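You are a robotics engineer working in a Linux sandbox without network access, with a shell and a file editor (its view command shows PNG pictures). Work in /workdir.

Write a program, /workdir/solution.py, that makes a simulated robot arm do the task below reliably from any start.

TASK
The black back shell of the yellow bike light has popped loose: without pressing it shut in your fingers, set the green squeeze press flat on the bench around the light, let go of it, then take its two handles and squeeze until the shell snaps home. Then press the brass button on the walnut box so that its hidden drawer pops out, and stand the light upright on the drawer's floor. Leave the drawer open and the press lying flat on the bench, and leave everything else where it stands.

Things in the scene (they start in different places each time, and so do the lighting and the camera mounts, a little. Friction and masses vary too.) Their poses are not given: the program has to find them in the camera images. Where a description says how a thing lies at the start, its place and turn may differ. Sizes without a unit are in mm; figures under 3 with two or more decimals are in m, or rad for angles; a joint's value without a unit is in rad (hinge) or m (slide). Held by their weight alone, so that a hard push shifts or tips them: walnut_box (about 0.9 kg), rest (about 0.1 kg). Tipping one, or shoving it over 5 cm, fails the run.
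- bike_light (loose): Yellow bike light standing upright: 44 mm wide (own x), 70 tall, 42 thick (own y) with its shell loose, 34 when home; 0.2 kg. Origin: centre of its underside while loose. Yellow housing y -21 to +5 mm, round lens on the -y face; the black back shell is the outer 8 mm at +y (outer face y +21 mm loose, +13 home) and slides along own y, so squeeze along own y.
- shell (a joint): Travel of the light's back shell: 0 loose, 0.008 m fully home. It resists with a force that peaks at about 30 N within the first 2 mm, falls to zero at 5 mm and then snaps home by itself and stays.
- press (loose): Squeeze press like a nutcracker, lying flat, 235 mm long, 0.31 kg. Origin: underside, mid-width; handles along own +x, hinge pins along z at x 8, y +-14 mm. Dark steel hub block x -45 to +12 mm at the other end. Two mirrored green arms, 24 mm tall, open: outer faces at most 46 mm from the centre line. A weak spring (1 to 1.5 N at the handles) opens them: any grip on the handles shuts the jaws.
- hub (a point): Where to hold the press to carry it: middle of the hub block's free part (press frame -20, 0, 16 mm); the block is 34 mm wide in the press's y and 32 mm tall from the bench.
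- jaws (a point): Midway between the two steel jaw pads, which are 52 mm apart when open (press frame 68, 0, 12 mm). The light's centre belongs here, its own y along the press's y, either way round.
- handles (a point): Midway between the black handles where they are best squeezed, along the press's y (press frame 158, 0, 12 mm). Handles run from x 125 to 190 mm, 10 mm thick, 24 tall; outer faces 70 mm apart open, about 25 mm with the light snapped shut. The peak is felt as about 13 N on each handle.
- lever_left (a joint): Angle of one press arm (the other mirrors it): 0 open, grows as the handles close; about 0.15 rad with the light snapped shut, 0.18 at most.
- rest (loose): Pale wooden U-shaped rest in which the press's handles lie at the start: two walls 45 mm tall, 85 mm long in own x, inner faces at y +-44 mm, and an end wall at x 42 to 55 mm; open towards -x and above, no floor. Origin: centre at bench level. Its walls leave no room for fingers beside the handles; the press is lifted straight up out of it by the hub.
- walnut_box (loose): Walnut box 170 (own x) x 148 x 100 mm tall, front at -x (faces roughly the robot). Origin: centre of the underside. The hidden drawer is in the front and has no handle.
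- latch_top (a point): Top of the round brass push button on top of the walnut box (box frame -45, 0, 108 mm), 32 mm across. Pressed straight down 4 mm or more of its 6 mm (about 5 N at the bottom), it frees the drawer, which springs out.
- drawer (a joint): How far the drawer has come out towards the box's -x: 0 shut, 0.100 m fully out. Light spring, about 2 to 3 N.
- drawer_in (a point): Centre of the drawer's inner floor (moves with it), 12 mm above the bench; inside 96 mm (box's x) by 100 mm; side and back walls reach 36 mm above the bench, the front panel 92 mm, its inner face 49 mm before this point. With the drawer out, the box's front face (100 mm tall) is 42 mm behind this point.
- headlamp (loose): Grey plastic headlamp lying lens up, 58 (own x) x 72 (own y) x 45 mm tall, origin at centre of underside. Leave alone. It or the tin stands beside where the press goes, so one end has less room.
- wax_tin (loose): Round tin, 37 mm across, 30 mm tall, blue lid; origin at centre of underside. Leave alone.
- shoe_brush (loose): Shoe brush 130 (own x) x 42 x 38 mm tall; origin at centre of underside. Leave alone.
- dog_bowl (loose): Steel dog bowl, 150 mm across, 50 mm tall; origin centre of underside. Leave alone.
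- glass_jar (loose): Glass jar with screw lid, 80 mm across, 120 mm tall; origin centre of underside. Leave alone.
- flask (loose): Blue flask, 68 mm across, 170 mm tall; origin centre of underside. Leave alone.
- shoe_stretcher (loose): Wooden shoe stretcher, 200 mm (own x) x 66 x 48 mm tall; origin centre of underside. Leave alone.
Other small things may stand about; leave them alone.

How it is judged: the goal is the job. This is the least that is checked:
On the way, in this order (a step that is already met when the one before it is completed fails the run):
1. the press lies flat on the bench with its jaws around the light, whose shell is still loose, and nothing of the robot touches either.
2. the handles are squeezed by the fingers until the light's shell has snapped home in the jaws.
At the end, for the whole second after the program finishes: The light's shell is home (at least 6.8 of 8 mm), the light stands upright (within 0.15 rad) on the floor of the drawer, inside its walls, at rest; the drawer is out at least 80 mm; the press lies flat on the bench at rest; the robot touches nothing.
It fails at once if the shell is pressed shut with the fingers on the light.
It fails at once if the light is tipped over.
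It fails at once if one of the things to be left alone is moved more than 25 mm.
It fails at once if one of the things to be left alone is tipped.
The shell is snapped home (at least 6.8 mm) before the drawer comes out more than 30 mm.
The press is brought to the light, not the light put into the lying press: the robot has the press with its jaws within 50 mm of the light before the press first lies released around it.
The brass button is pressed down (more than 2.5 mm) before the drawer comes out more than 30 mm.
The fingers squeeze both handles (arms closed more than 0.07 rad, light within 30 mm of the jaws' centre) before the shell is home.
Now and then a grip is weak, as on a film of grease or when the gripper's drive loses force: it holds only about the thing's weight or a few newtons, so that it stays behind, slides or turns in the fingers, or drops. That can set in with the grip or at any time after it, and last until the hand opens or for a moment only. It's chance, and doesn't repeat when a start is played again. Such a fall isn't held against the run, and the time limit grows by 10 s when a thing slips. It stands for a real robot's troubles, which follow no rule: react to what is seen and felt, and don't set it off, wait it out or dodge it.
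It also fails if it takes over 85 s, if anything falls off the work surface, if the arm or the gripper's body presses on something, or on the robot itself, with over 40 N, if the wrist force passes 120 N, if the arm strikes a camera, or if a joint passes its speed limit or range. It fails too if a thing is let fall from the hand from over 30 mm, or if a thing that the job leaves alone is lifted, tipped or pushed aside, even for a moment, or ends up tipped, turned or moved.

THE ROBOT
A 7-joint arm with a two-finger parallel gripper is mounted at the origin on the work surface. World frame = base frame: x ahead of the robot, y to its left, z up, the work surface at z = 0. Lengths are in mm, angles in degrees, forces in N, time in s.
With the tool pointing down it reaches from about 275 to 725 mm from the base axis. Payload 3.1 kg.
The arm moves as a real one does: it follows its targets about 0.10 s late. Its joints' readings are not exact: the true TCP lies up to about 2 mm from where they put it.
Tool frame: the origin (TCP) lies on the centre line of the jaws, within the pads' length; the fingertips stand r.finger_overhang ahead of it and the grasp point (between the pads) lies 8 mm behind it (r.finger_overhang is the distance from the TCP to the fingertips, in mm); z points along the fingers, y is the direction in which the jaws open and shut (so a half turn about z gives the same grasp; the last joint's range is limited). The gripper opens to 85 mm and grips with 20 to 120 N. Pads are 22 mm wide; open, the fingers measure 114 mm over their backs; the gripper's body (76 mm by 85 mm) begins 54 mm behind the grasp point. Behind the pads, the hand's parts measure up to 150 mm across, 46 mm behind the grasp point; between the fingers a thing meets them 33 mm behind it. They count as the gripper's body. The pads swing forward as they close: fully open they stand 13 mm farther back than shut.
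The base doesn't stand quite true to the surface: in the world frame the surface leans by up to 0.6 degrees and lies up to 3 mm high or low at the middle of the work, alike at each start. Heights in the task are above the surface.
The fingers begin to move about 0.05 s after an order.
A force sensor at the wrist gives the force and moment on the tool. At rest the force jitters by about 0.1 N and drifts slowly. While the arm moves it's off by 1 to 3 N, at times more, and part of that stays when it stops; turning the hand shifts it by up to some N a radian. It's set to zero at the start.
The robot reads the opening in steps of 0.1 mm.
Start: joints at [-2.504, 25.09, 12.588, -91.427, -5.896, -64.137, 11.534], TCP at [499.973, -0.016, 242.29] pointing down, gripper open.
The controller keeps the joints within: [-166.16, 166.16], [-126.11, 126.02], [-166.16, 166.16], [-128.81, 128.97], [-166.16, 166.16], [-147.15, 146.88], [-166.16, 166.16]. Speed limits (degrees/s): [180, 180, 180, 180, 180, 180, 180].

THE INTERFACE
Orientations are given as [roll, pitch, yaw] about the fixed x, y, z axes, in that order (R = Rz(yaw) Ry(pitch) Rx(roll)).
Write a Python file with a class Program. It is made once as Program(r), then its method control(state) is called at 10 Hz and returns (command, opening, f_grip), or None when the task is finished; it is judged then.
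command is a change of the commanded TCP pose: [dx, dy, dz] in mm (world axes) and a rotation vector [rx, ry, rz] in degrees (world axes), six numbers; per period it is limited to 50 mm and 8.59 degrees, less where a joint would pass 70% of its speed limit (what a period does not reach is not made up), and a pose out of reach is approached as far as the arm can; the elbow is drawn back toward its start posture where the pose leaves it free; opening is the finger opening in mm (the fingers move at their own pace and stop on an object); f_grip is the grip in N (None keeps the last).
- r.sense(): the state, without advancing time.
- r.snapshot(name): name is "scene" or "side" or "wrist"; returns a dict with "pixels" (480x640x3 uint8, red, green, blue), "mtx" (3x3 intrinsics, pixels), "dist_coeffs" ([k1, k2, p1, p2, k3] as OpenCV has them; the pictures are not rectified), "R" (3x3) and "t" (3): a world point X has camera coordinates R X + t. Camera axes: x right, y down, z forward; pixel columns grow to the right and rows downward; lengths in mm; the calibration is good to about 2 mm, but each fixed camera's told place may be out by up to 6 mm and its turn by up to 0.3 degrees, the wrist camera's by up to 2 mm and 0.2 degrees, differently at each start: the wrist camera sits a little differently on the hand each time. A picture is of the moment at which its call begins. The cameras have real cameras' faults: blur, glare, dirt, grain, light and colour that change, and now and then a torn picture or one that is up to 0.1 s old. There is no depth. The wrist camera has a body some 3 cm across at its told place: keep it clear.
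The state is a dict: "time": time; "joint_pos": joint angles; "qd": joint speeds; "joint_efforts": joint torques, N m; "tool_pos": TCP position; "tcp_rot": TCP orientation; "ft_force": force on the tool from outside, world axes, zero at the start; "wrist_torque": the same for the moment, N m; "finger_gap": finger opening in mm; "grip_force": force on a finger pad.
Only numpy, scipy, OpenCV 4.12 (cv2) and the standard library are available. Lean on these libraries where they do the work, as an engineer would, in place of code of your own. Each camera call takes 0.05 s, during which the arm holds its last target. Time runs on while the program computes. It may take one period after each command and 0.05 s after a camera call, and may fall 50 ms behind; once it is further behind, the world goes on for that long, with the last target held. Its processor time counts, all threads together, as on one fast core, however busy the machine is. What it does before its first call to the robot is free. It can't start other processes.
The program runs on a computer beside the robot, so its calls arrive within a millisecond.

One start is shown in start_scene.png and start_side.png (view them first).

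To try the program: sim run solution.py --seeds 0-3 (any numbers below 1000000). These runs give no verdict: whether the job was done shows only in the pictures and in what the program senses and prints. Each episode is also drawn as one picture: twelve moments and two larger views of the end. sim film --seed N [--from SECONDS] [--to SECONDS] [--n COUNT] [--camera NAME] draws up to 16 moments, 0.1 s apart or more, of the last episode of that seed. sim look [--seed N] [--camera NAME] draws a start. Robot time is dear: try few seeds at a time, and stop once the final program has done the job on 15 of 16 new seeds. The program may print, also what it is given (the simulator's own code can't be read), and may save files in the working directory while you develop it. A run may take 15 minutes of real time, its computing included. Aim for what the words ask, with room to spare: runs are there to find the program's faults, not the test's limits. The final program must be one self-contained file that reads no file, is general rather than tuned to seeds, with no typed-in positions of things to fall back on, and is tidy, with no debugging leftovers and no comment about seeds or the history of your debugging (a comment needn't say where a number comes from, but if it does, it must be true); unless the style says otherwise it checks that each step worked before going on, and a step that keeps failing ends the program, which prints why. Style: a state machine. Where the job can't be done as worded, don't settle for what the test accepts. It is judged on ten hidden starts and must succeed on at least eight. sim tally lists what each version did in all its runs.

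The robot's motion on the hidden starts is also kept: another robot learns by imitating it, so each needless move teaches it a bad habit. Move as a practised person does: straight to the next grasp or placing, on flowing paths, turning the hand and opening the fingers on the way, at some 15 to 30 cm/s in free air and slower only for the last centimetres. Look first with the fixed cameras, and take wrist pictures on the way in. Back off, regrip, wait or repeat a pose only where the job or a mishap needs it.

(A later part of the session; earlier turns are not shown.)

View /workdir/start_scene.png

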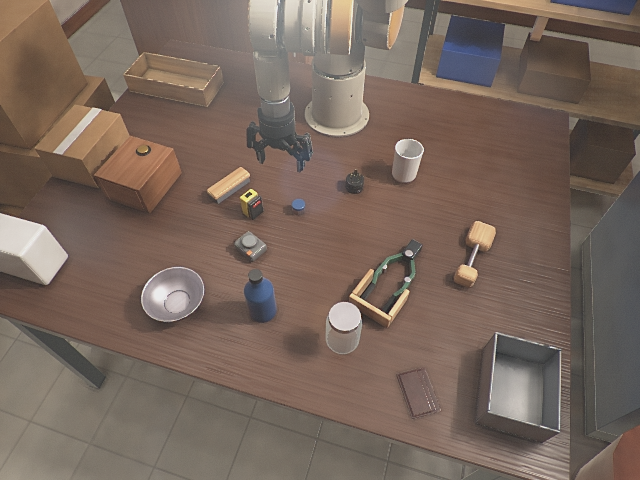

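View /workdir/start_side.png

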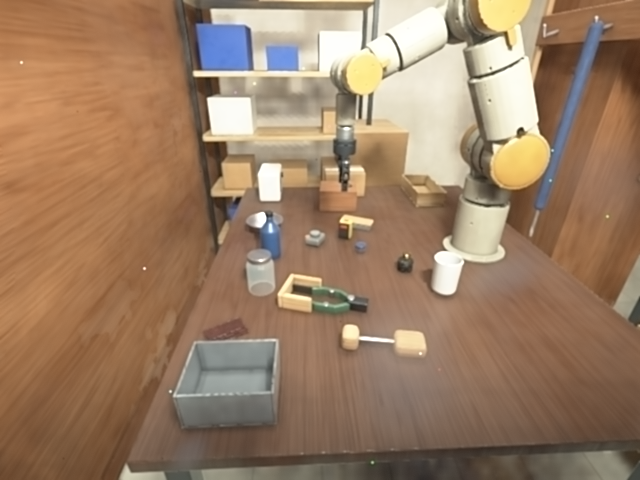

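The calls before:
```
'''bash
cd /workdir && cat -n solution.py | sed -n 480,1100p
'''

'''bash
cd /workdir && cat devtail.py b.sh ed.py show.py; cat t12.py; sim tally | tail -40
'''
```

```text
   480	    """Convex lumps that cover what the wrist camera sees of the gripper."""
   481	    half, hulls = opening / 2, [grid((-40, -5), (-40, 40), 44)]
   482	    for side in (-1, 1):
   483	        tip = grid((-13, 13), side * np.array([half, half + 11]), fingertip(opening) - 2)
   484	        base = grid((-13, 15), side * np.array([half, half + 19]), 27)
   485	        links = grid((-20, 17), [side * (half + 50)], 42), grid((-20, 17), (side * (half - 3), side * 90), 65)
   486	        hulls += [np.vstack([tip, base]), np.vstack([base, *links])]
   487	    return hulls
   488	
   489	
   490	def press_points():
   491	    xs = np.linspace(-45, 190, 17)
   492	    half = np.interp(xs, (-45, 5, 39, 98, 127, 190), (17, 18, 43, 46, 36, 35))
   493	    return np.vstack([level(np.column_stack([xs, k * half]), 0) for k in (-1, 0, 1)])
   494	
   495	
   496	UNDERSIDE = {"press": press_points(), "light": grid((-22, 0, 22), (-21, 0, 21), 0)}
   497	
   498	
   499	def sideways(change):
   500	    """The size of a change of pose, leaving out its height."""
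   501	    return np.linalg.norm(change * TO_MM * (1 - UP))
   502	
   503	
   504	def without(things, *names):
   505	    return {name: pose for name, pose in things.items() if name not in names}
   506	
   507	
   508	def clearance(points, things):
   509	    """Least distance from each set of points to the things, sideways or above."""
   510	    least = np.full(points.shape[:-1], np.inf)
   511	    for name, pose in things.items():
   512	        local = (points - pose[:3]) @ axes(*pose[3:])
   513	        for centre, half_x, half_y, radius, height in BLOCKS[name]:
   514	            dx, dy = np.abs(local[..., 0] - centre) - half_x + radius, np.abs(local[..., 1]) - half_y + radius
   515	            beside = np.hypot(np.maximum(dx, 0), np.maximum(dy, 0)) + np.minimum(np.maximum(dx, dy), 0) - radius
   516	            least = np.minimum(least, np.maximum(beside, local[..., 2] - height))
   517	    return least.min(-1)
   518	
   519	
   520	def wrist_twist(hands):
   521	    """Roughly the last joint's angle at a hand pose."""
   522	    return np.degrees(np.arctan2(hands[..., 1], hands[..., 0])) - hands[..., 3] + 15
   523	
   524	
   525	def reachable(hands):
   526	    wrist = swept(hands, np.array([[0, 0, HAND_LENGTH]]))[:, 0]
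   527	    return ((np.linalg.norm(wrist - SHOULDER, axis=1) < ARM_REACH) & (np.hypot(*wrist[:, :2].T) > 285)
   528	            & (np.abs(wrist_twist(hands)) < 140))
   529	
   530	
   531	def press_around(light, turn):
   532	    """The pose of the press with its jaws centred on the light."""
   533	    return offset(offset(light, yaw=turn), -JAWS_X)
   534	
   535	
   536	def handle_grip(press, along, pitch):
   537	    return offset(press, along, 0, HANDLE_GRIP_Z + 0.15 * pitch, pitch=pitch)
   538	
   539	
   540	def plan_handles(press, things):
   541	    """Where along the handles to squeeze, and how to lean the hand. Returns merit, clearance, place and pitch."""
   542	    options = np.array(list(product((158, 148, 138), (0, 6, 12, 18, 24))))
   543	    hands = np.array([handle_grip(press, *option) for option in options])
   544	    room = clearance(swept(hands, hand_points(HANDLE_OPENING)), without(things, "light", "press"))
   545	    room = np.where(reachable(hands + 80 * UP), room, -100)
   546	    merit = np.minimum(room, 12) - 0.1 * (158 - options[:, 0]) - 0.12 * options[:, 1]
   547	    best = merit.argmax()
   548	    return merit[best], room[best], *options[best]
   549	
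   550	
   551	def plan_press(light, things):
   552	    """Which way round to lay the press about the light. Returns the clearance and the press's turn from the light.
   553	
   554	    The jaw pads are round, so the press may lie a few degrees askew to keep the fingers off a neighbour.
   555	    """
   556	    others, plans = without(things, "light", "press"), [(-np.inf, -100, 0)]
   557	    for end, skew in product((0, 180), (0, -3, 3, -6, 6)):
   558	        press = press_around(light, end + skew)
   559	        hub = offset(press, *HUB_GRIP)
   560	        if reachable(hub + 120 * UP)[0]:
   561	            room = min(clearance(place(press, UNDERSIDE["press"]), others),
   562	                       clearance(place(hub, hand_points(HUB_RELEASE)), others))
   563	            merit, finger_room, _, _ = plan_handles(press, others)
   564	            merit = min(merit, room) - 0.7 * abs(skew) - 0.08 * abs(hub[3] - things["press"][3])
   565	            plans.append((merit, min(room, finger_room), end + skew))
   566	    roomy = [plan for plan in plans if plan[1] > LEAST_ROOM]
   567	    return max(roomy or plans)[1:]
   568	
   569	
   570	def plan_room(light, things):
   571	    """The least change of the light's pose that leaves ample room for the press, or None."""
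   572	    others = without(things, "light")
   573	    outward = (np.degrees(np.arctan2(light[1], light[0])) - light[3] + 90) % 180 - 90
   574	    steps = sorted({*range(-90, 91, 15), *range(-270, 271, 30)})
   575	    changes = np.array([(x, y, 0, turn, 0) for x in steps for y in steps for turn in (0, outward)])
   576	    changes = changes[np.argsort(np.hypot(*changes[:, :2].T) + 1.5 * np.abs(changes[:, 3]))]
   577	    radius = np.hypot(*(light + changes)[:, :2].T)
   578	    changes = changes[(radius > 430) & (radius < 660)]
   579	    outline = np.vstack([UNDERSIDE["press"], hand_points(HANDLE_OPENING)[:16] + (158, 0, HANDLE_GRIP_Z)])
   580	    rooms = [clearance(swept(light + changes + end * YAW, outline - (JAWS_X, 0, 0)), others) for end in (0, 180)]
   581	    changes = changes[np.maximum(*rooms) > 9]
   582	    return next((change for change in changes[:200] if plan_press(light + change, things)[0] > 9), None)
   583	
   584	
   585	def plan_light_grip(light, things, yaws):
   586	    """The hand's yaw for gripping the light by its sides: of the two ways, the free one nearest the given yaws."""
   587	    def cost(hand):
   588	        room = clearance(place(hand, hand_points(LIGHT_OPENING)), without(things, "light", "press"))
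   589	        return np.abs(hand[3] - yaws).sum() + 30 * (max(0, 10 - room) + max(0, abs(wrist_twist(hand)) - 125))
   590	
   591	    return min((offset(light, *grip) for grip in LIGHT_GRIPS), key=cost)[3]
   592	
   593	
   594	def plan_free_spot(hand, points, things):
   595	    """The hand pose nearest a given one at which the points are clear of all things, or None."""
   596	    shifts = sorted(product(range(-240, 241, 20), repeat=2), key=lambda shift: np.hypot(*shift))
   597	    hands = hand + np.pad(shifts, ((0, 0), (0, 3)))
   598	    free = reachable(hands) & (hands[:, 0] > 330) & (clearance(swept(hands, points), things) > 12)
   599	    return hands[free.argmax()] if free.any() else None
   600	
   601	
   602	def plan_arc(start, goal, points, things, rise, descent, run_in):
   603	    """A path that rises clear, arcs over the things, and comes straight down onto the goal.
   604	
   605	    Returns its hand poses and how far it rises and descends among the things: at least rise and descent mm.
   606	    """
   607	    def free_height(hand):
   608	        heights = np.arange(0, 200, 4.0)
   609	        room = clearance(swept(hand + np.outer(heights, UP), points), things)
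   610	        return heights[np.argmax(np.append(room[:-1], np.inf) > 10)]
   611	
   612	    span = np.hypot(*(goal - start)[:2])
   613	    if sideways(goal - start) > 4:
   614	        rise, descent = max(rise, free_height(start)), max(descent, free_height(goal))
   615	    u = np.linspace(0, 1, 61)
   616	    across, turning = (t ** 2 * (3 - 2 * t) for t in (u, np.minimum(u / 0.85, 1)))
   617	    arc = start + (goal - start) * np.column_stack([across, across, across, turning, turning])
   618	    shapes = sorted(product((0, 40, 90, 140), (0, 40, 90, 140), (1, 1.8, 2.8)), key=lambda s: s[0] + s[1] + 40 * s[2])
   619	    for extra_rise, extra_descent, bow in shapes:
   620	        bow *= min(40, 0.25 * span)
   621	        z0, z3 = start[2] + rise + extra_rise, goal[2] + descent + run_in + extra_descent
   622	        z1, z2 = max(z0, min(z0, z3 + bow) + bow), z3 + bow
   623	        arc[:, 2] = z0 * (1 - u) ** 3 + 3 * z1 * u * (1 - u) ** 2 + 3 * z2 * u ** 2 * (1 - u) + z3 * u ** 3
   624	        if sideways(goal - start) <= 4 or clearance(swept(arc[::2], points), things).min() > 8:
   625	            break
   626	    return np.vstack([start, arc, goal]), rise, descent
   627	
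   628	
   629	def timed(path, limit):
   630	    """Hand poses one period apart along a path, each with the distance left, within the limit on acceleration.
   631	
   632	    limit maps distances left to speeds.
   633	    """
   634	    knots = np.append(0, np.cumsum(np.linalg.norm(np.diff(path, axis=0) * TO_MM, axis=1) + 1e-6))
   635	    s, ds = np.linspace(0, knots[-1], int(knots[-1]) + 4, retstep=True)
   636	    poses = np.column_stack([np.interp(s, knots, column) for column in path.T])
   637	    heading = gaussian_filter1d(np.gradient(poses * TO_MM, ds, axis=0), 4, axis=0, mode="nearest")
   638	    curvature = np.linalg.norm(np.gradient(heading, ds, axis=0), axis=1)
   639	    squared = np.minimum(limit(s[-1] - s) ** 2, ACCELERATION / (curvature + 1e-6))
   640	    squared[[0, -1]] = 0
   641	    gain = 2 * ACCELERATION * s
   642	    squared = np.minimum(np.minimum.accumulate(squared - gain) + gain,
   643	                         np.minimum.accumulate((squared + gain)[::-1])[::-1] - gain)
   644	    speed = np.sqrt(np.maximum(squared, 1))
   645	    times = np.append(0, np.cumsum(2 * ds / (speed[1:] + speed[:-1])))
   646	    ticks = np.linspace(0, times[-1], int(np.ceil(times[-1] / PERIOD)) + 1)[1:]
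   647	    steps = np.column_stack([np.interp(ticks, times, column) for column in poses.T])
   648	    return deque(zip(steps, s[-1] - np.interp(ticks, times, s)))
   649	
   650	
   651	# --------------------------------------------------------------- state machine
   652	
   653	class Mishap(Exception):
   654	    """A step did not work. Carries the reason and the state that deals with it (None if none can)."""
   655	
   656	    def __init__(self, reason, next_state):
   657	        super().__init__(reason)
   658	        self.next_state = next_state
   659	
   660	
   661	# Smaller offsets of a load in the fingers than these cannot be told from none.
   662	SLIP_NOISE = {"press": (0, 0, 0, 0, 3), "light": (3, 9, 5, 9, 6)}
   663	
   664	
   665	class Load:
   666	    """A thing in the fingers. The hand poses here are those of a hand that holds it exactly as meant."""
   667	
   668	    def __init__(self, name, model, grip, width, origin, state):
   669	        self.name, self.grip, self.width = name, grip, width
   670	        self.origin, self.goal, self.state = origin, None, state
   671	        self.slip = np.zeros(5)      # offset from the real hand to that ideal one
   672	        self.model = [replace(part, points=self.in_hand(part.points)) for part in model]
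   673	        self.underside = self.in_hand(UNDERSIDE[name])
   674	
   675	    def in_hand(self, points):
   676	        return (points - self.grip[:3]) @ axes(*self.grip[3:])
   677	
   678	    def pose(self, hand):
   679	        """Where the thing is at a pose of the real hand, taken to be level."""
   680	        return undo(offset(hand, *self.slip) * (1, 1, 1, 1, 0), self.grip)
   681	
   682	
   683	class Program:
   684	    """Each state is a generator that yields once per period and returns the name of the next state."""
   685	    TRIES = 4
   686	
   687	    def __init__(self, r):
   688	        self.r = r
   689	        self.state = None
   690	        self.hand = self.sent = None     # the hand pose wanted, and the one last sent to the arm
   691	        self.step = np.zeros(5)          # the last change sent
   692	        self.trim = np.zeros(5)          # makes up for the arm's steady tracking error
   693	        self.opening, self.force = 85, 40
   694	        self.camera_error = 0            # of the wrist camera's told place, along the jaws
   695	        self.things = {}                 # poses by name
   696	        self.scene_box = None            # the box's pose as the scene camera has it
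   697	        self.load = None
   698	        self.press_turn = 0              # from the light's yaw to the press's
   699	        self.light_shift = None          # how the light must move to leave room for the press
   700	        self.press_fell = self.shell_home = False
   701	        self.pushes = 0                  # of the button
   702	        self.machine = self.run()
   703	
   704	    def control(self, state):
   705	        self.state = state
   706	        if self.hand is None:
   707	            self.hand = self.sent = self.measured(state)
   708	        if next(self.machine, "finished") == "finished":
   709	            return None
   710	        target = self.hand + self.trim
   711	        spin = (attitude(target) * attitude(self.sent).inv()).as_rotvec(degrees=True)
   712	        self.step, self.sent = target - self.sent, target
   713	        return [*self.step[:3], *spin], self.opening, self.force
   714	
   715	    def run(self):
   716	        name, mishaps = "look_around", Counter()
   717	        while name != "done":
   718	            try:
   719	                name = yield from getattr(self, name)()
   720	            except Mishap as mishap:
   721	                mishaps[name] += 1
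   722	                if mishap.next_state is None or mishaps[name] >= self.TRIES:
   723	                    print(f"Gave up in state {name}: {mishap}.")
   724	                    return
   725	                print(f"In state {name}: {mishap}; going on with {mishap.next_state}.")
   726	                name = mishap.next_state
   727	
   728	    # ---- sensing
   729	
   730	    @staticmethod
   731	    def measured(state):
   732	        """The hand's pose as the arm reads it."""
   733	        axis = Rotation.from_euler("xyz", state["tcp_rot"], degrees=True).as_matrix()[:, 0]
   734	        return np.array([*state["tool_pos"], *np.degrees([np.arctan2(axis[1], axis[0]), np.arcsin(axis[2])])])
   735	
   736	    def fixed_view(self, camera, frames=1):
   737	        return View(camera, [self.r.snapshot(camera) for _ in range(frames)])
   738	
   739	    def wrist_view(self):
   740	        """A wrist picture with the gripper masked out, and the hand's pose when it was taken."""
   741	        state = self.r.sense()
   742	        shot, hand = self.r.snapshot("wrist"), self.measured(state)
   743	        view = View("wrist", [{**shot, "t": shot["t"] + shot["R"] @ axes(hand[3]) @ (0, self.camera_error, 0)}])
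   744	        for hull in hand_hulls(state["finger_gap"]):
   745	            view.hide(place(hand, hull))
   746	        return view, hand
   747	
   748	    def update(self, name, pose):
   749	        """Take over a measured pose, if there is one. Returns how far the estimate moved."""
   750	        if pose is None:
< truncated lines 272-348 >
...elative(pose, box)[0]) < 14:
   828	                return True
   829	        return False
   830	
   831	    def light_in_jaws(self):
   832	        x, y, _, yaw, _ = relative(self.things["light"], self.things["press"])
   833	        return abs(x - JAWS_X) < 14 and abs(y) < 10 and abs((yaw + 90) % 180 - 90) < 20
   834	
   835	    def light_in_drawer(self):
   836	        x, y = relative(self.things["light"], self.things["box"])[:2]
   837	        return self.pushes > 0 and abs(x - DRAWER_FLOOR[0]) < 32 and abs(y) < 34
   838	
   839	    # ---- motion
   840	
   841	    def travel(self, aim, descent, opening=None, rise=0, look=None, feel=None, watch=None, slow=130):
   842	        """Arc over to the hand pose aim() and come straight down onto it, the last descent mm at the slow speed.
   843	
   844	        The fingers move to the opening on the way. look() takes a picture that may change aim() and tells
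   845	        how far it did: the hand only goes down among things once two pictures agree. With feel, the hand
   846	        creeps on past the aim until it meets that force. watch(distance gone) is called each period.
   847	        Returns the height above the aim at which the hand touched something, or None.
   848	        """
   849	        goal, gap = aim(), self.state["finger_gap"]
   850	        opening = self.opening if opening is None else opening
   851	        points = [hand_points(w) for w in np.linspace(gap, gap if self.load else opening, 3)]
   852	        points += [self.load.underside] if self.load else []
   853	        things = without(self.things, self.load and self.load.name)
   854	        run_in, beyond = RUN_IN if look else 0, 14 if feel else 0
   855	        path, rise, descent = plan_arc(self.hand, goal, np.vstack(points), things, rise, descent, run_in)
   856	        gate = descent + beyond
   857	        steps = timed(np.vstack([path, goal - beyond * UP]), lambda left: np.select(
   858	            [left < (beyond + 4 if feel else 0), left < gate, left < gate + run_in], [CREEP, slow, 75], SPEED))
   859	        pose, left = self.hand, np.inf
   860	        length = steps[0][1] + np.linalg.norm((steps[0][0] - pose) * TO_MM)
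   861	        shift, recent, forces = np.zeros(5), deque(maxlen=3), []
   862	        pictures, waited, sure = 0, 0, look is None
   863	        while steps:
   864	            if length - min(left, length) > rise - 3:
   865	                self.opening = opening
   866	            if not sure and left < gate + run_in + (6 if pictures else 35):
   867	                sure = look() < 2.5 and pictures > 0
   868	                pictures += 1
   869	            lack = aim() - goal - shift
   870	            shift = shift + lack * min(1, 7 / (np.linalg.norm(lack * TO_MM) + 1e-6))
   871	            opened = self.load or not look or abs(self.state["finger_gap"] - opening) < 4
   872	            if left < gate or steps[0][1] >= gate or (sure and opened and sideways(lack) < 4):
   873	                pose, left = steps.popleft()
   874	            elif (waited := waited + 1) > 10:
   875	                reason = "the wrist camera gives no steady fix" if opened else "the fingers do not open"
   876	                raise Mishap(reason, "put_down" if self.load else "step_back")
   877	            self.hand = pose + shift
   878	            recent.append(self.hand)
   879	            yield
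   880	            if watch:
   881	                watch(length - left)
   882	            creeping = feel and left < beyond + 4
   883	            if not creeping and left < gate + run_in and len(recent) == 3 and sideways(recent[0] - recent[2]) < 1.5:
   884	                self.trim = self.trim + 0.35 * (self.hand - self.measured(self.state)) * (1 - UP)
   885	            if left < gate:
   886	                forces.append(self.state["ft_force"][2])
   887	                if forces[-1] - np.median(forces[:5]) > (feel if creeping else max(8, feel or 0)):
   888	                    self.hand = self.hand + (self.state["tool_pos"][2] + 0.4 - self.hand[2]) * UP
   889	                    return self.hand[2] - aim()[2]
   890	        return None
   891	
   892	    def approach(self, aim, descent, opening, look, retry):
   893	        """Bring the open fingers down around something."""
   894	        if (yield from self.travel(aim, descent, opening, look=look)) is not None:
   895	            raise Mishap("the fingers met something on the way down", retry)
   896	
   897	    def carry(self, goal, descent, feel, look=None, rise=0):
   898	        """Take the load to the ideal hand pose goal() and land it. Returns the height of the touch above it."""
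   899	        load, lifted = self.load, False
   900	
   901	        def aim():
   902	            load.goal = goal()
   903	            return undo(load.goal, load.slip)
   904	
   905	        def watch(gone):
   906	            nonlocal lifted
   907	            if not self.grip_firm():
   908	                raise Mishap(f"the grip on the {load.name} has weakened", "mind_grip")
   909	            if not lifted and gone > 40 and self.hand[2] > load.goal[2] + 25:
   910	                lifted = True
   911	                self.check_load()
   912	
   913	        return (yield from self.travel(aim, descent, rise=rise, look=look, feel=feel, watch=watch))
   914	
   915	    def brake(self):
   916	        self.hand = self.hand + 0.35 * self.step * (1 - UP)
   917	        yield
   918	
   919	    def rise(self, height):
   920	        for self.hand, _ in timed(np.array([self.hand, self.hand + height * UP]), lambda left: SPEED + 0 * left):
   921	            yield
   922	
   923	    def fingers(self, opening, force=None):
   924	        """Move the fingers and wait until they stand. Returns their gap."""
   925	        self.opening, self.force = opening, force or self.force
   926	        yield
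   927	        for _ in range(25):
   928	            gap = self.state["finger_gap"]
   929	            yield
   930	            if abs(self.state["finger_gap"] - gap) < 0.5 or abs(self.state["finger_gap"] - opening) < 1:
   931	                break
   932	        return self.state["finger_gap"]
   933	
   934	    def grasp(self, load, opening, force):
   935	        yield from self.fingers(load.width - 13, force)
   936	        self.load = load
   937	        if not self.grip_firm():
   938	            self.load = None
   939	            yield from self.fingers(opening)
   940	            raise Mishap(f"no firm grip on the {load.name}", "take_" + load.name)
   941	
   942	    def release(self, floor):
   943	        """Let go of the load, which stands at the given height."""
   944	        load, self.load = self.load, None
   945	        pose = load.pose(self.measured(self.state))
   946	        self.things[load.name] = pose + (floor - pose[2]) * UP
   947	        yield from self.fingers(HUB_RELEASE if load.name == "press" else LIGHT_OPENING)
   948	
   949	    # ---- the job's states
   950	
   951	    def look_around(self):
   952	        """Find everything with the scene camera."""
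   953	        found = survey(self.fixed_view("scene", 3), SOUGHT)
   954	        missing = [name for name in MAIN_THINGS if name not in found]
   955	        if missing:
   956	            yield
   957	            raise Mishap("cannot see the " + " or the ".join(missing), "look_around")
   958	        self.things = {**found, "rest": found["press"]}
   959	        self.scene_box = found["box"]
   960	        view = self.wrist_view()[0]
   961	        if view.sees(place(found["light"], grid((-25, 25), (-25, 25), 70))).all():
   962	            self.see_light(view)
   963	        return "choose_layout"
   964	
   965	    def choose_layout(self):
   966	        """Decide which way round the press goes, and whether the light has to make room for it."""
   967	        yield from ()
   968	        room, self.press_turn = plan_press(self.things["light"], self.things)
   969	        if room > LEAST_ROOM:
   970	            return "take_press"
   971	        self.light_shift = plan_room(self.things["light"], self.things)
   972	        if self.light_shift is None:
   973	            raise Mishap("there is no room for the press around the light", None)
   974	        return "take_light"
   975	
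   976	    def shift_light(self):
   977	        spot = undo(self.load.origin, self.load.grip) + self.light_shift
   978	        touch = yield from self.carry(lambda: offset(spot, *self.load.grip), 6, feel=4, rise=4)
   979	        if touch is None:
   980	            raise Mishap("the light did not meet the bench", "put_down")
   981	        yield from self.release(spot[2])
   982	        return "choose_layout"
   983	
   984	    def take_press(self):
   985	        def aim():
   986	            return offset(self.things["press"], *HUB_GRIP)
   987	
   988	        yield from self.approach(aim, 30, HUB_OPENING, self.see_press, "take_press")
   989	        yield from self.grasp(Load("press", PRESS, HUB_GRIP, 33, self.hand, "lay_press"), HUB_OPENING, 100)
   990	        self.press_fell = False
   991	        return "lay_press"
   992	
   993	    def lay_press(self):
   994	        """Lower the press around the light. One picture shows both, so the camera's own error cancels."""
   995	        def goal():
   996	            return offset(press_around(self.things["light"], self.press_turn), *HUB_GRIP)
   997	
   998	        touch = yield from self.carry(goal, 40, feel=6, look=lambda: self.see_light(self.check_load()))
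   999	        if touch is None:
  1000	            raise Mishap("the press did not meet the bench", "put_down")
  1001	        if touch > 18:
  1002	            raise Mishap("the press met something on the way down", "lay_press")
  1003	        # The fingers centre the hub, so any sideways offset seen is the camera's.
  1004	        slip = self.load.slip
  1005	        self.camera_error += place(slip, (JAWS_X - HUB_GRIP[0], 0, 0))[1]
  1006	        self.load.slip = slip * (1, 0, 1, 0, 1)
  1007	        self.things["light"] = self.things["light"] + min(touch - 0.4, 5) * UP
  1008	        yield from self.release(self.things["light"][2])
  1009	        return "take_handles"
  1010	
  1011	    def take_handles(self):
  1012	        _, room, along, pitch = plan_handles(self.things["press"], self.things)
  1013	        if room < LEAST_ROOM - 5:
  1014	            raise Mishap("there is no room for the fingers at the handles", "choose_layout")
  1015	        yield from self.approach(lambda: handle_grip(self.things["press"], along, pitch), 18, HANDLE_OPENING,
  1016	                                 self.see_handles, "step_back")
  1017	        return "squeeze"
  1018	
  1019	    def squeeze(self):
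  1020	        """The gap at which the handles stop tells whether the shell has snapped home."""
  1021	        lever = relative(self.hand, self.things["press"])[0] - 19     # from the hinges to the pads' near edges
  1022	        excess = (yield from self.fingers(8, 45)) - (70 - 2 * 0.15 * lever)
  1023	        yield from self.fingers(HANDLE_OPENING)
  1024	        if excess > 5:
  1025	            raise Mishap("the shell has not snapped home", "squeeze")
  1026	        if excess < -4:
  1027	            raise Mishap("the jaws shut on nothing", "step_back")
  1028	        self.shell_home = True
  1029	        return "push_button"
  1030	
  1031	    def push_button(self):
  1032	        def aim():
  1033	            return offset(self.things["box"], *BUTTON) - fingertip(0) * UP
  1034	
  1035	        touch = yield from self.travel(aim, 14, 0, rise=8, look=self.see_box, feel=10)
  1036	        if touch is None or touch > -1:
  1037	            raise Mishap("the button did not go down", "push_button")
  1038	        self.pushes += 1
  1039	        self.things["drawer"] = self.things["box"]
  1040	        return "take_light"
  1041	
  1042	    def take_light(self):
  1043	        after = self.things["box" if self.shell_home else "press"]
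  1044	        yaw = plan_light_grip(self.things["light"], self.things, np.array([self.hand[3], after[3]]))
  1045	
  1046	        def grip():
  1047	            return min(LIGHT_GRIPS, key=lambda g: abs(offset(self.things["light"], *g)[3] - yaw))
  1048	
  1049	        yield from self.approach(lambda: offset(self.things["light"], *grip()), 32, LIGHT_OPENING, self.see_light,
  1050	                                 "take_light")
  1051	        # If the drawer still cannot be seen after a second push, feeling for its floor settles the matter.
  1052	        if self.shell_home and self.pushes < 2 and not self.drawer_out():
  1053	            raise Mishap("cannot see that the drawer has come out", "push_button")
  1054	        following = "stow_light" if self.shell_home else "shift_light"
  1055	        yield from self.grasp(Load("light", self.light_model(), grip(), 44, self.hand, following), LIGHT_OPENING, 50)
  1056	        return following
  1057	
  1058	    def stow_light(self):
  1059	        load = self.load
  1060	        floor = offset(self.things["box"], *DRAWER_FLOOR)
  1061	        goal = offset(floor, -load.in_hand(np.array([0, -4, 0]))[0], 0, load.grip[2])
  1062	
  1063	        def look():
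  1064	            self.check_load()
  1065	            return 0
  1066	
  1067	        touch = yield from self.carry(lambda: goal, 40, feel=4, look=look, rise=8)
  1068	        if touch is None or touch < -8:
  1069	            raise Mishap("the light did not meet the drawer's floor", "put_down")
  1070	        if touch > 12:
  1071	            raise Mishap("the light met something on the way down", "stow_light")
  1072	        yield from self.release(floor[2])
  1073	        return "check_stowed"
  1074	
  1075	    def check_stowed(self):
  1076	        yield from self.rise(self.things["box"][2] + 135 - self.hand[2])
  1077	        for _ in range(5):
  1078	            yield
  1079	            if self.see_light() < np.inf:
  1080	                break
  1081	        else:
  1082	            raise Mishap("cannot see the light standing in the drawer", "step_back")
  1083	        if not self.light_in_drawer():
  1084	            raise Mishap("the light is not inside the drawer", "take_light")
  1085	        return "done"
  1086	
  1087	    # ---- states that deal with mishaps
  1088	
  1089	    def mind_grip(self):
  1090	        """Stop, and go on only if the grip is firm again and the load sits well."""
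  1091	        yield from self.brake()
  1092	        if self.grip_firm() and self.see_load() and abs(self.load.slip[4]) <= 20:
  1093	            return self.load.state
  1094	        return "put_down"
  1095	
  1096	    def put_down(self):
  1097	        """Set the load down at the start or end of its way, or on the nearest free spot, to grip it afresh."""
  1098	        yield from self.brake()
  1099	        load = self.load
  1100	        spot = next((end for end in (load.origin, load.goal) if np.hypot(*(end - self.hand)[:2]) < 14), None)
```

```text


import pickle as _pk, time as _t
np.set_printoptions(precision=1, suppress=True, linewidth=200)
_Base = Program
_P = []
_fe = fit_edges
def fit_edges(model, pose, view, *a, **k):
    p, q = _fe(model, pose, view, *a, **k); _P[0].q.append(round(float(q), 2)); return p, q
class _Rec:
    def __init__(s, r): s.r=r; s.pics=[]
    def sense(s): return s.r.sense()
    def snapshot(s, n):
        st=s.r.sense(); d=s.r.snapshot(n); s.pics.append(dict(d,name=n,st=st)); return d
class Program(_Base):
    def __init__(s, r):
        super().__init__(_Rec(r)); s.rows=[]; s.q=[]; _P.append(s); s.phase=None; s.t0=0
    def log(s,*a): print(f"{s.state['time']:5.1f}",*a)
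    def update(s,name,pose):
        old=s.things[name]; m=super().update(name,pose); s.log('  see',name,None if pose is None else pose,round(m,1),s.q); s.q=[]; return m
    def see_load(s):
        v=super().see_load(); s.log('  load',s.load.slip,v is not None,s.q); s.q=[]; return v
    def drawer_out(s):
        v=super().drawer_out(); s.log('  drawer',v,s.q); s.q=[]; return v
    def fingers(s,o,f=None):
        g=yield from super().fingers(o,f); s.log('  gap',round(g,1),round(s.state['grip_force']),s.state['ft_force']); return g
    def travel(s,*a,**k):
        g=yield from super().travel(*a,**k); s.log('  arrived',s.hand,'touch',g and round(g,1),s.state['ft_force']); return g
    def control(s, st):
        try: c=super().control(st)
        except Exception:
            import traceback; traceback.print_exc(file=__import__('sys').stdout); c=None
        s.rows.append(dict(st,hand=s.hand.copy(),opening=s.opening,phase=s.phase))
        if c is None:
            f=f'/workdir/data/run_{_t.time()%100000:.2f}.pkl'; _pk.dump((s.rows,s.r.pics,s.things),open(f,'wb')); print('END',s.phase,f)
        elif 'FAULT' in globals(): c=FAULT(s,c)
        return c
def _wrap(n):
    def f(s):
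        s.phase=n; s.t0=s.state['time']; s.log('>>',n, s.press_turn if n=='take_press' else ''); s.q=[]
        return (yield from getattr(_Base,n)(s))
    setattr(Program,n,f)
for _n in "look_around choose_layout shift_light take_press lay_press take_handles squeeze push_button take_light stow_light check_stowed mind_grip put_down step_back".split(): _wrap(_n)
cd /workdir; cat solution.py devtail.py $1 > dev.py
s=open('/workdir/solution.py').read()
def rep(a,b,n=None):
    global s
    assert a in s,a
    s=s.replace(a,b) if n is None else s.replace(a,b,n)
def save(): open('/workdir/solution.py','w').write(s)
import sys,pickle,cv2,numpy as np,glob,os
np.set_printoptions(precision=1,suppress=True,linewidth=220)
def get(k): return pickle.load(open(glob.glob(f'/workdir/data/run_*{k}*.pkl')[0],'rb'))
if __name__=='__main__':
    rows,pics,things=get(sys.argv[1]); a,b=float(sys.argv[3]),float(sys.argv[4])
    if sys.argv[2]=='r':
        for i,r in enumerate(rows):
            if a<=r['time']<=b: print(f"{r['time']:5.2f}",r['hand'],'err',r['tool_pos']-rows[max(i-1,0)]['hand'][:3],'F',r['ft_force'],'M',(100*r['wrist_torque']).round(0),f"gap {r['finger_gap']:.1f}/{r['opening']:.0f} g {r['grip_force']:.1f}")
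    else:
        ims=[]
        for p in pics:
            if a<=p['st']['time']<=b and p['name']==(sys.argv[5] if len(sys.argv)>5 else 'wrist'):
                im=cv2.resize(p['pixels'][:,:,::-1],(480,360),interpolation=cv2.INTER_AREA); cv2.putText(im,f"{p['st']['time']:.1f}",(5,20),0,.7,(0,0,255),2); ims.append(im)
        ims=ims[:16]; ims+=[ims[0]*0]*(-len(ims)%4)
        cv2.imwrite('/workdir/pics/a.png',np.vstack([np.hstack(ims[i:i+4]) for i in range(0,len(ims),4)]))
from t8 import *
import solution as S, re
_s=S.search; sc=[]
def search(v,so,al):
    r=_s(v,so,al); sc.append(round(float(r[0]),2)); return r
S.search=search
ims=[]
def draw(im,model,pose,v,k,o):
    for part,idx,uv,c in faces(model,pose,v): cv2.polylines(im,[(((uv-o+.5)*k-.5)*16).astype(np.int32)],True,(0,255,0),1,16,4)
items=[(i,[load(i)['scene']]) for i in range(24)]+[(int(re.findall(r'\d+',f)[0]),pickle.load(open(f,'rb'))['scenes']) for f in sorted(glob.glob('data/c1*.pkl'))]
print(list(SOUGHT))
for i,shots in items:
    t=time.process_time(); sc.clear(); v=View('scene',shots); F=survey(v,SOUGHT); s=f'{i} {time.process_time()-t:.2f}s {sc}'
    if all(n in F for n in MAIN_THINGS):
        F['rest']=F['press']; room,turn=plan_press(F['light'],F); L=F['light']
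        s+=f" r{np.hypot(*L[:2]):.0f} room {room:.0f} yaw {press_around(L,turn)[3]:.0f} box {F['box'][3]:.0f}"
        s+=' '+' '.join(f"{n[:4]}{relative(F[n],L)[:2].round().astype(int)}" for n in BESIDE_LIGHT[:2] if n in F)
        if room<=LEAST_ROOM: t=time.process_time(); s+=f' SHIFT {plan_room(L,F)} {time.process_time()-t:.2f}s'
    print(s)
    if i>=100:
        im=View("scene",shots).pixels[90:390,80:560,::-1].copy()
        for n in SOUGHT:
            if n in F: draw(im,SOUGHT[n].model,F[n],v,1,(80,90))
        cv2.putText(im,str(i),(5,20),0,.7,(0,0,255),2); ims.append(im)
ims+=[ims[0]*0]*(-len(ims)%4)
cv2.imwrite(f'pics/a.png',np.vstack([np.hstack(ims[i:i+4]) for i in range(0,len(ims),4)]))
version 1, cap.py: 2 runs, on seeds 0-1; peak wrist force 0 N, highest fall 0 mm, largest shift of a thing to be left alone 0 mm
version 2, cap.py: 22 runs, on seeds 2-23; peak wrist force 0 N, highest fall 0 mm, largest shift of a thing to be left alone 0 mm
version 3, ex1.py: 1 runs, on seeds 1; peak wrist force 3 N, highest fall 0 mm, largest shift of a thing to be left alone 0 mm
version 4, dev.py: 1 runs, on seeds 1; peak wrist force 62 N, highest fall 0 mm, largest shift of a thing to be left alone 0 mm
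version 5, dev.py: 1 runs, on seeds 1; peak wrist force 23 N, highest fall 0 mm, largest shift of a thing to be left alone 0 mm
version 6, dev.py: 8 runs, on seeds 2-9; peak wrist force 32 N, highest fall 0 mm, largest shift of a thing to be left alone 1 mm
version 7, dev.py: 4 runs, on seeds 0,4,12,14; peak wrist force 24 N, highest fall 0 mm, largest shift of a thing to be left alone 1 mm
version 8, cap.py: 22 runs, on seeds 101-102,107,109,113,118,120,123,129,135,140,143,146-147,151,155-156,159,165,170-171,173; peak wrist force 0 N, highest fall 0 mm, largest shift of a thing to be left alone 0 mm
version 9, dev.py: 4 runs, on seeds 14,107,135,146; peak wrist force 27 N, highest fall 0 mm, largest shift of a thing to be left alone 1 mm
The program as it stands hasn't run.
```

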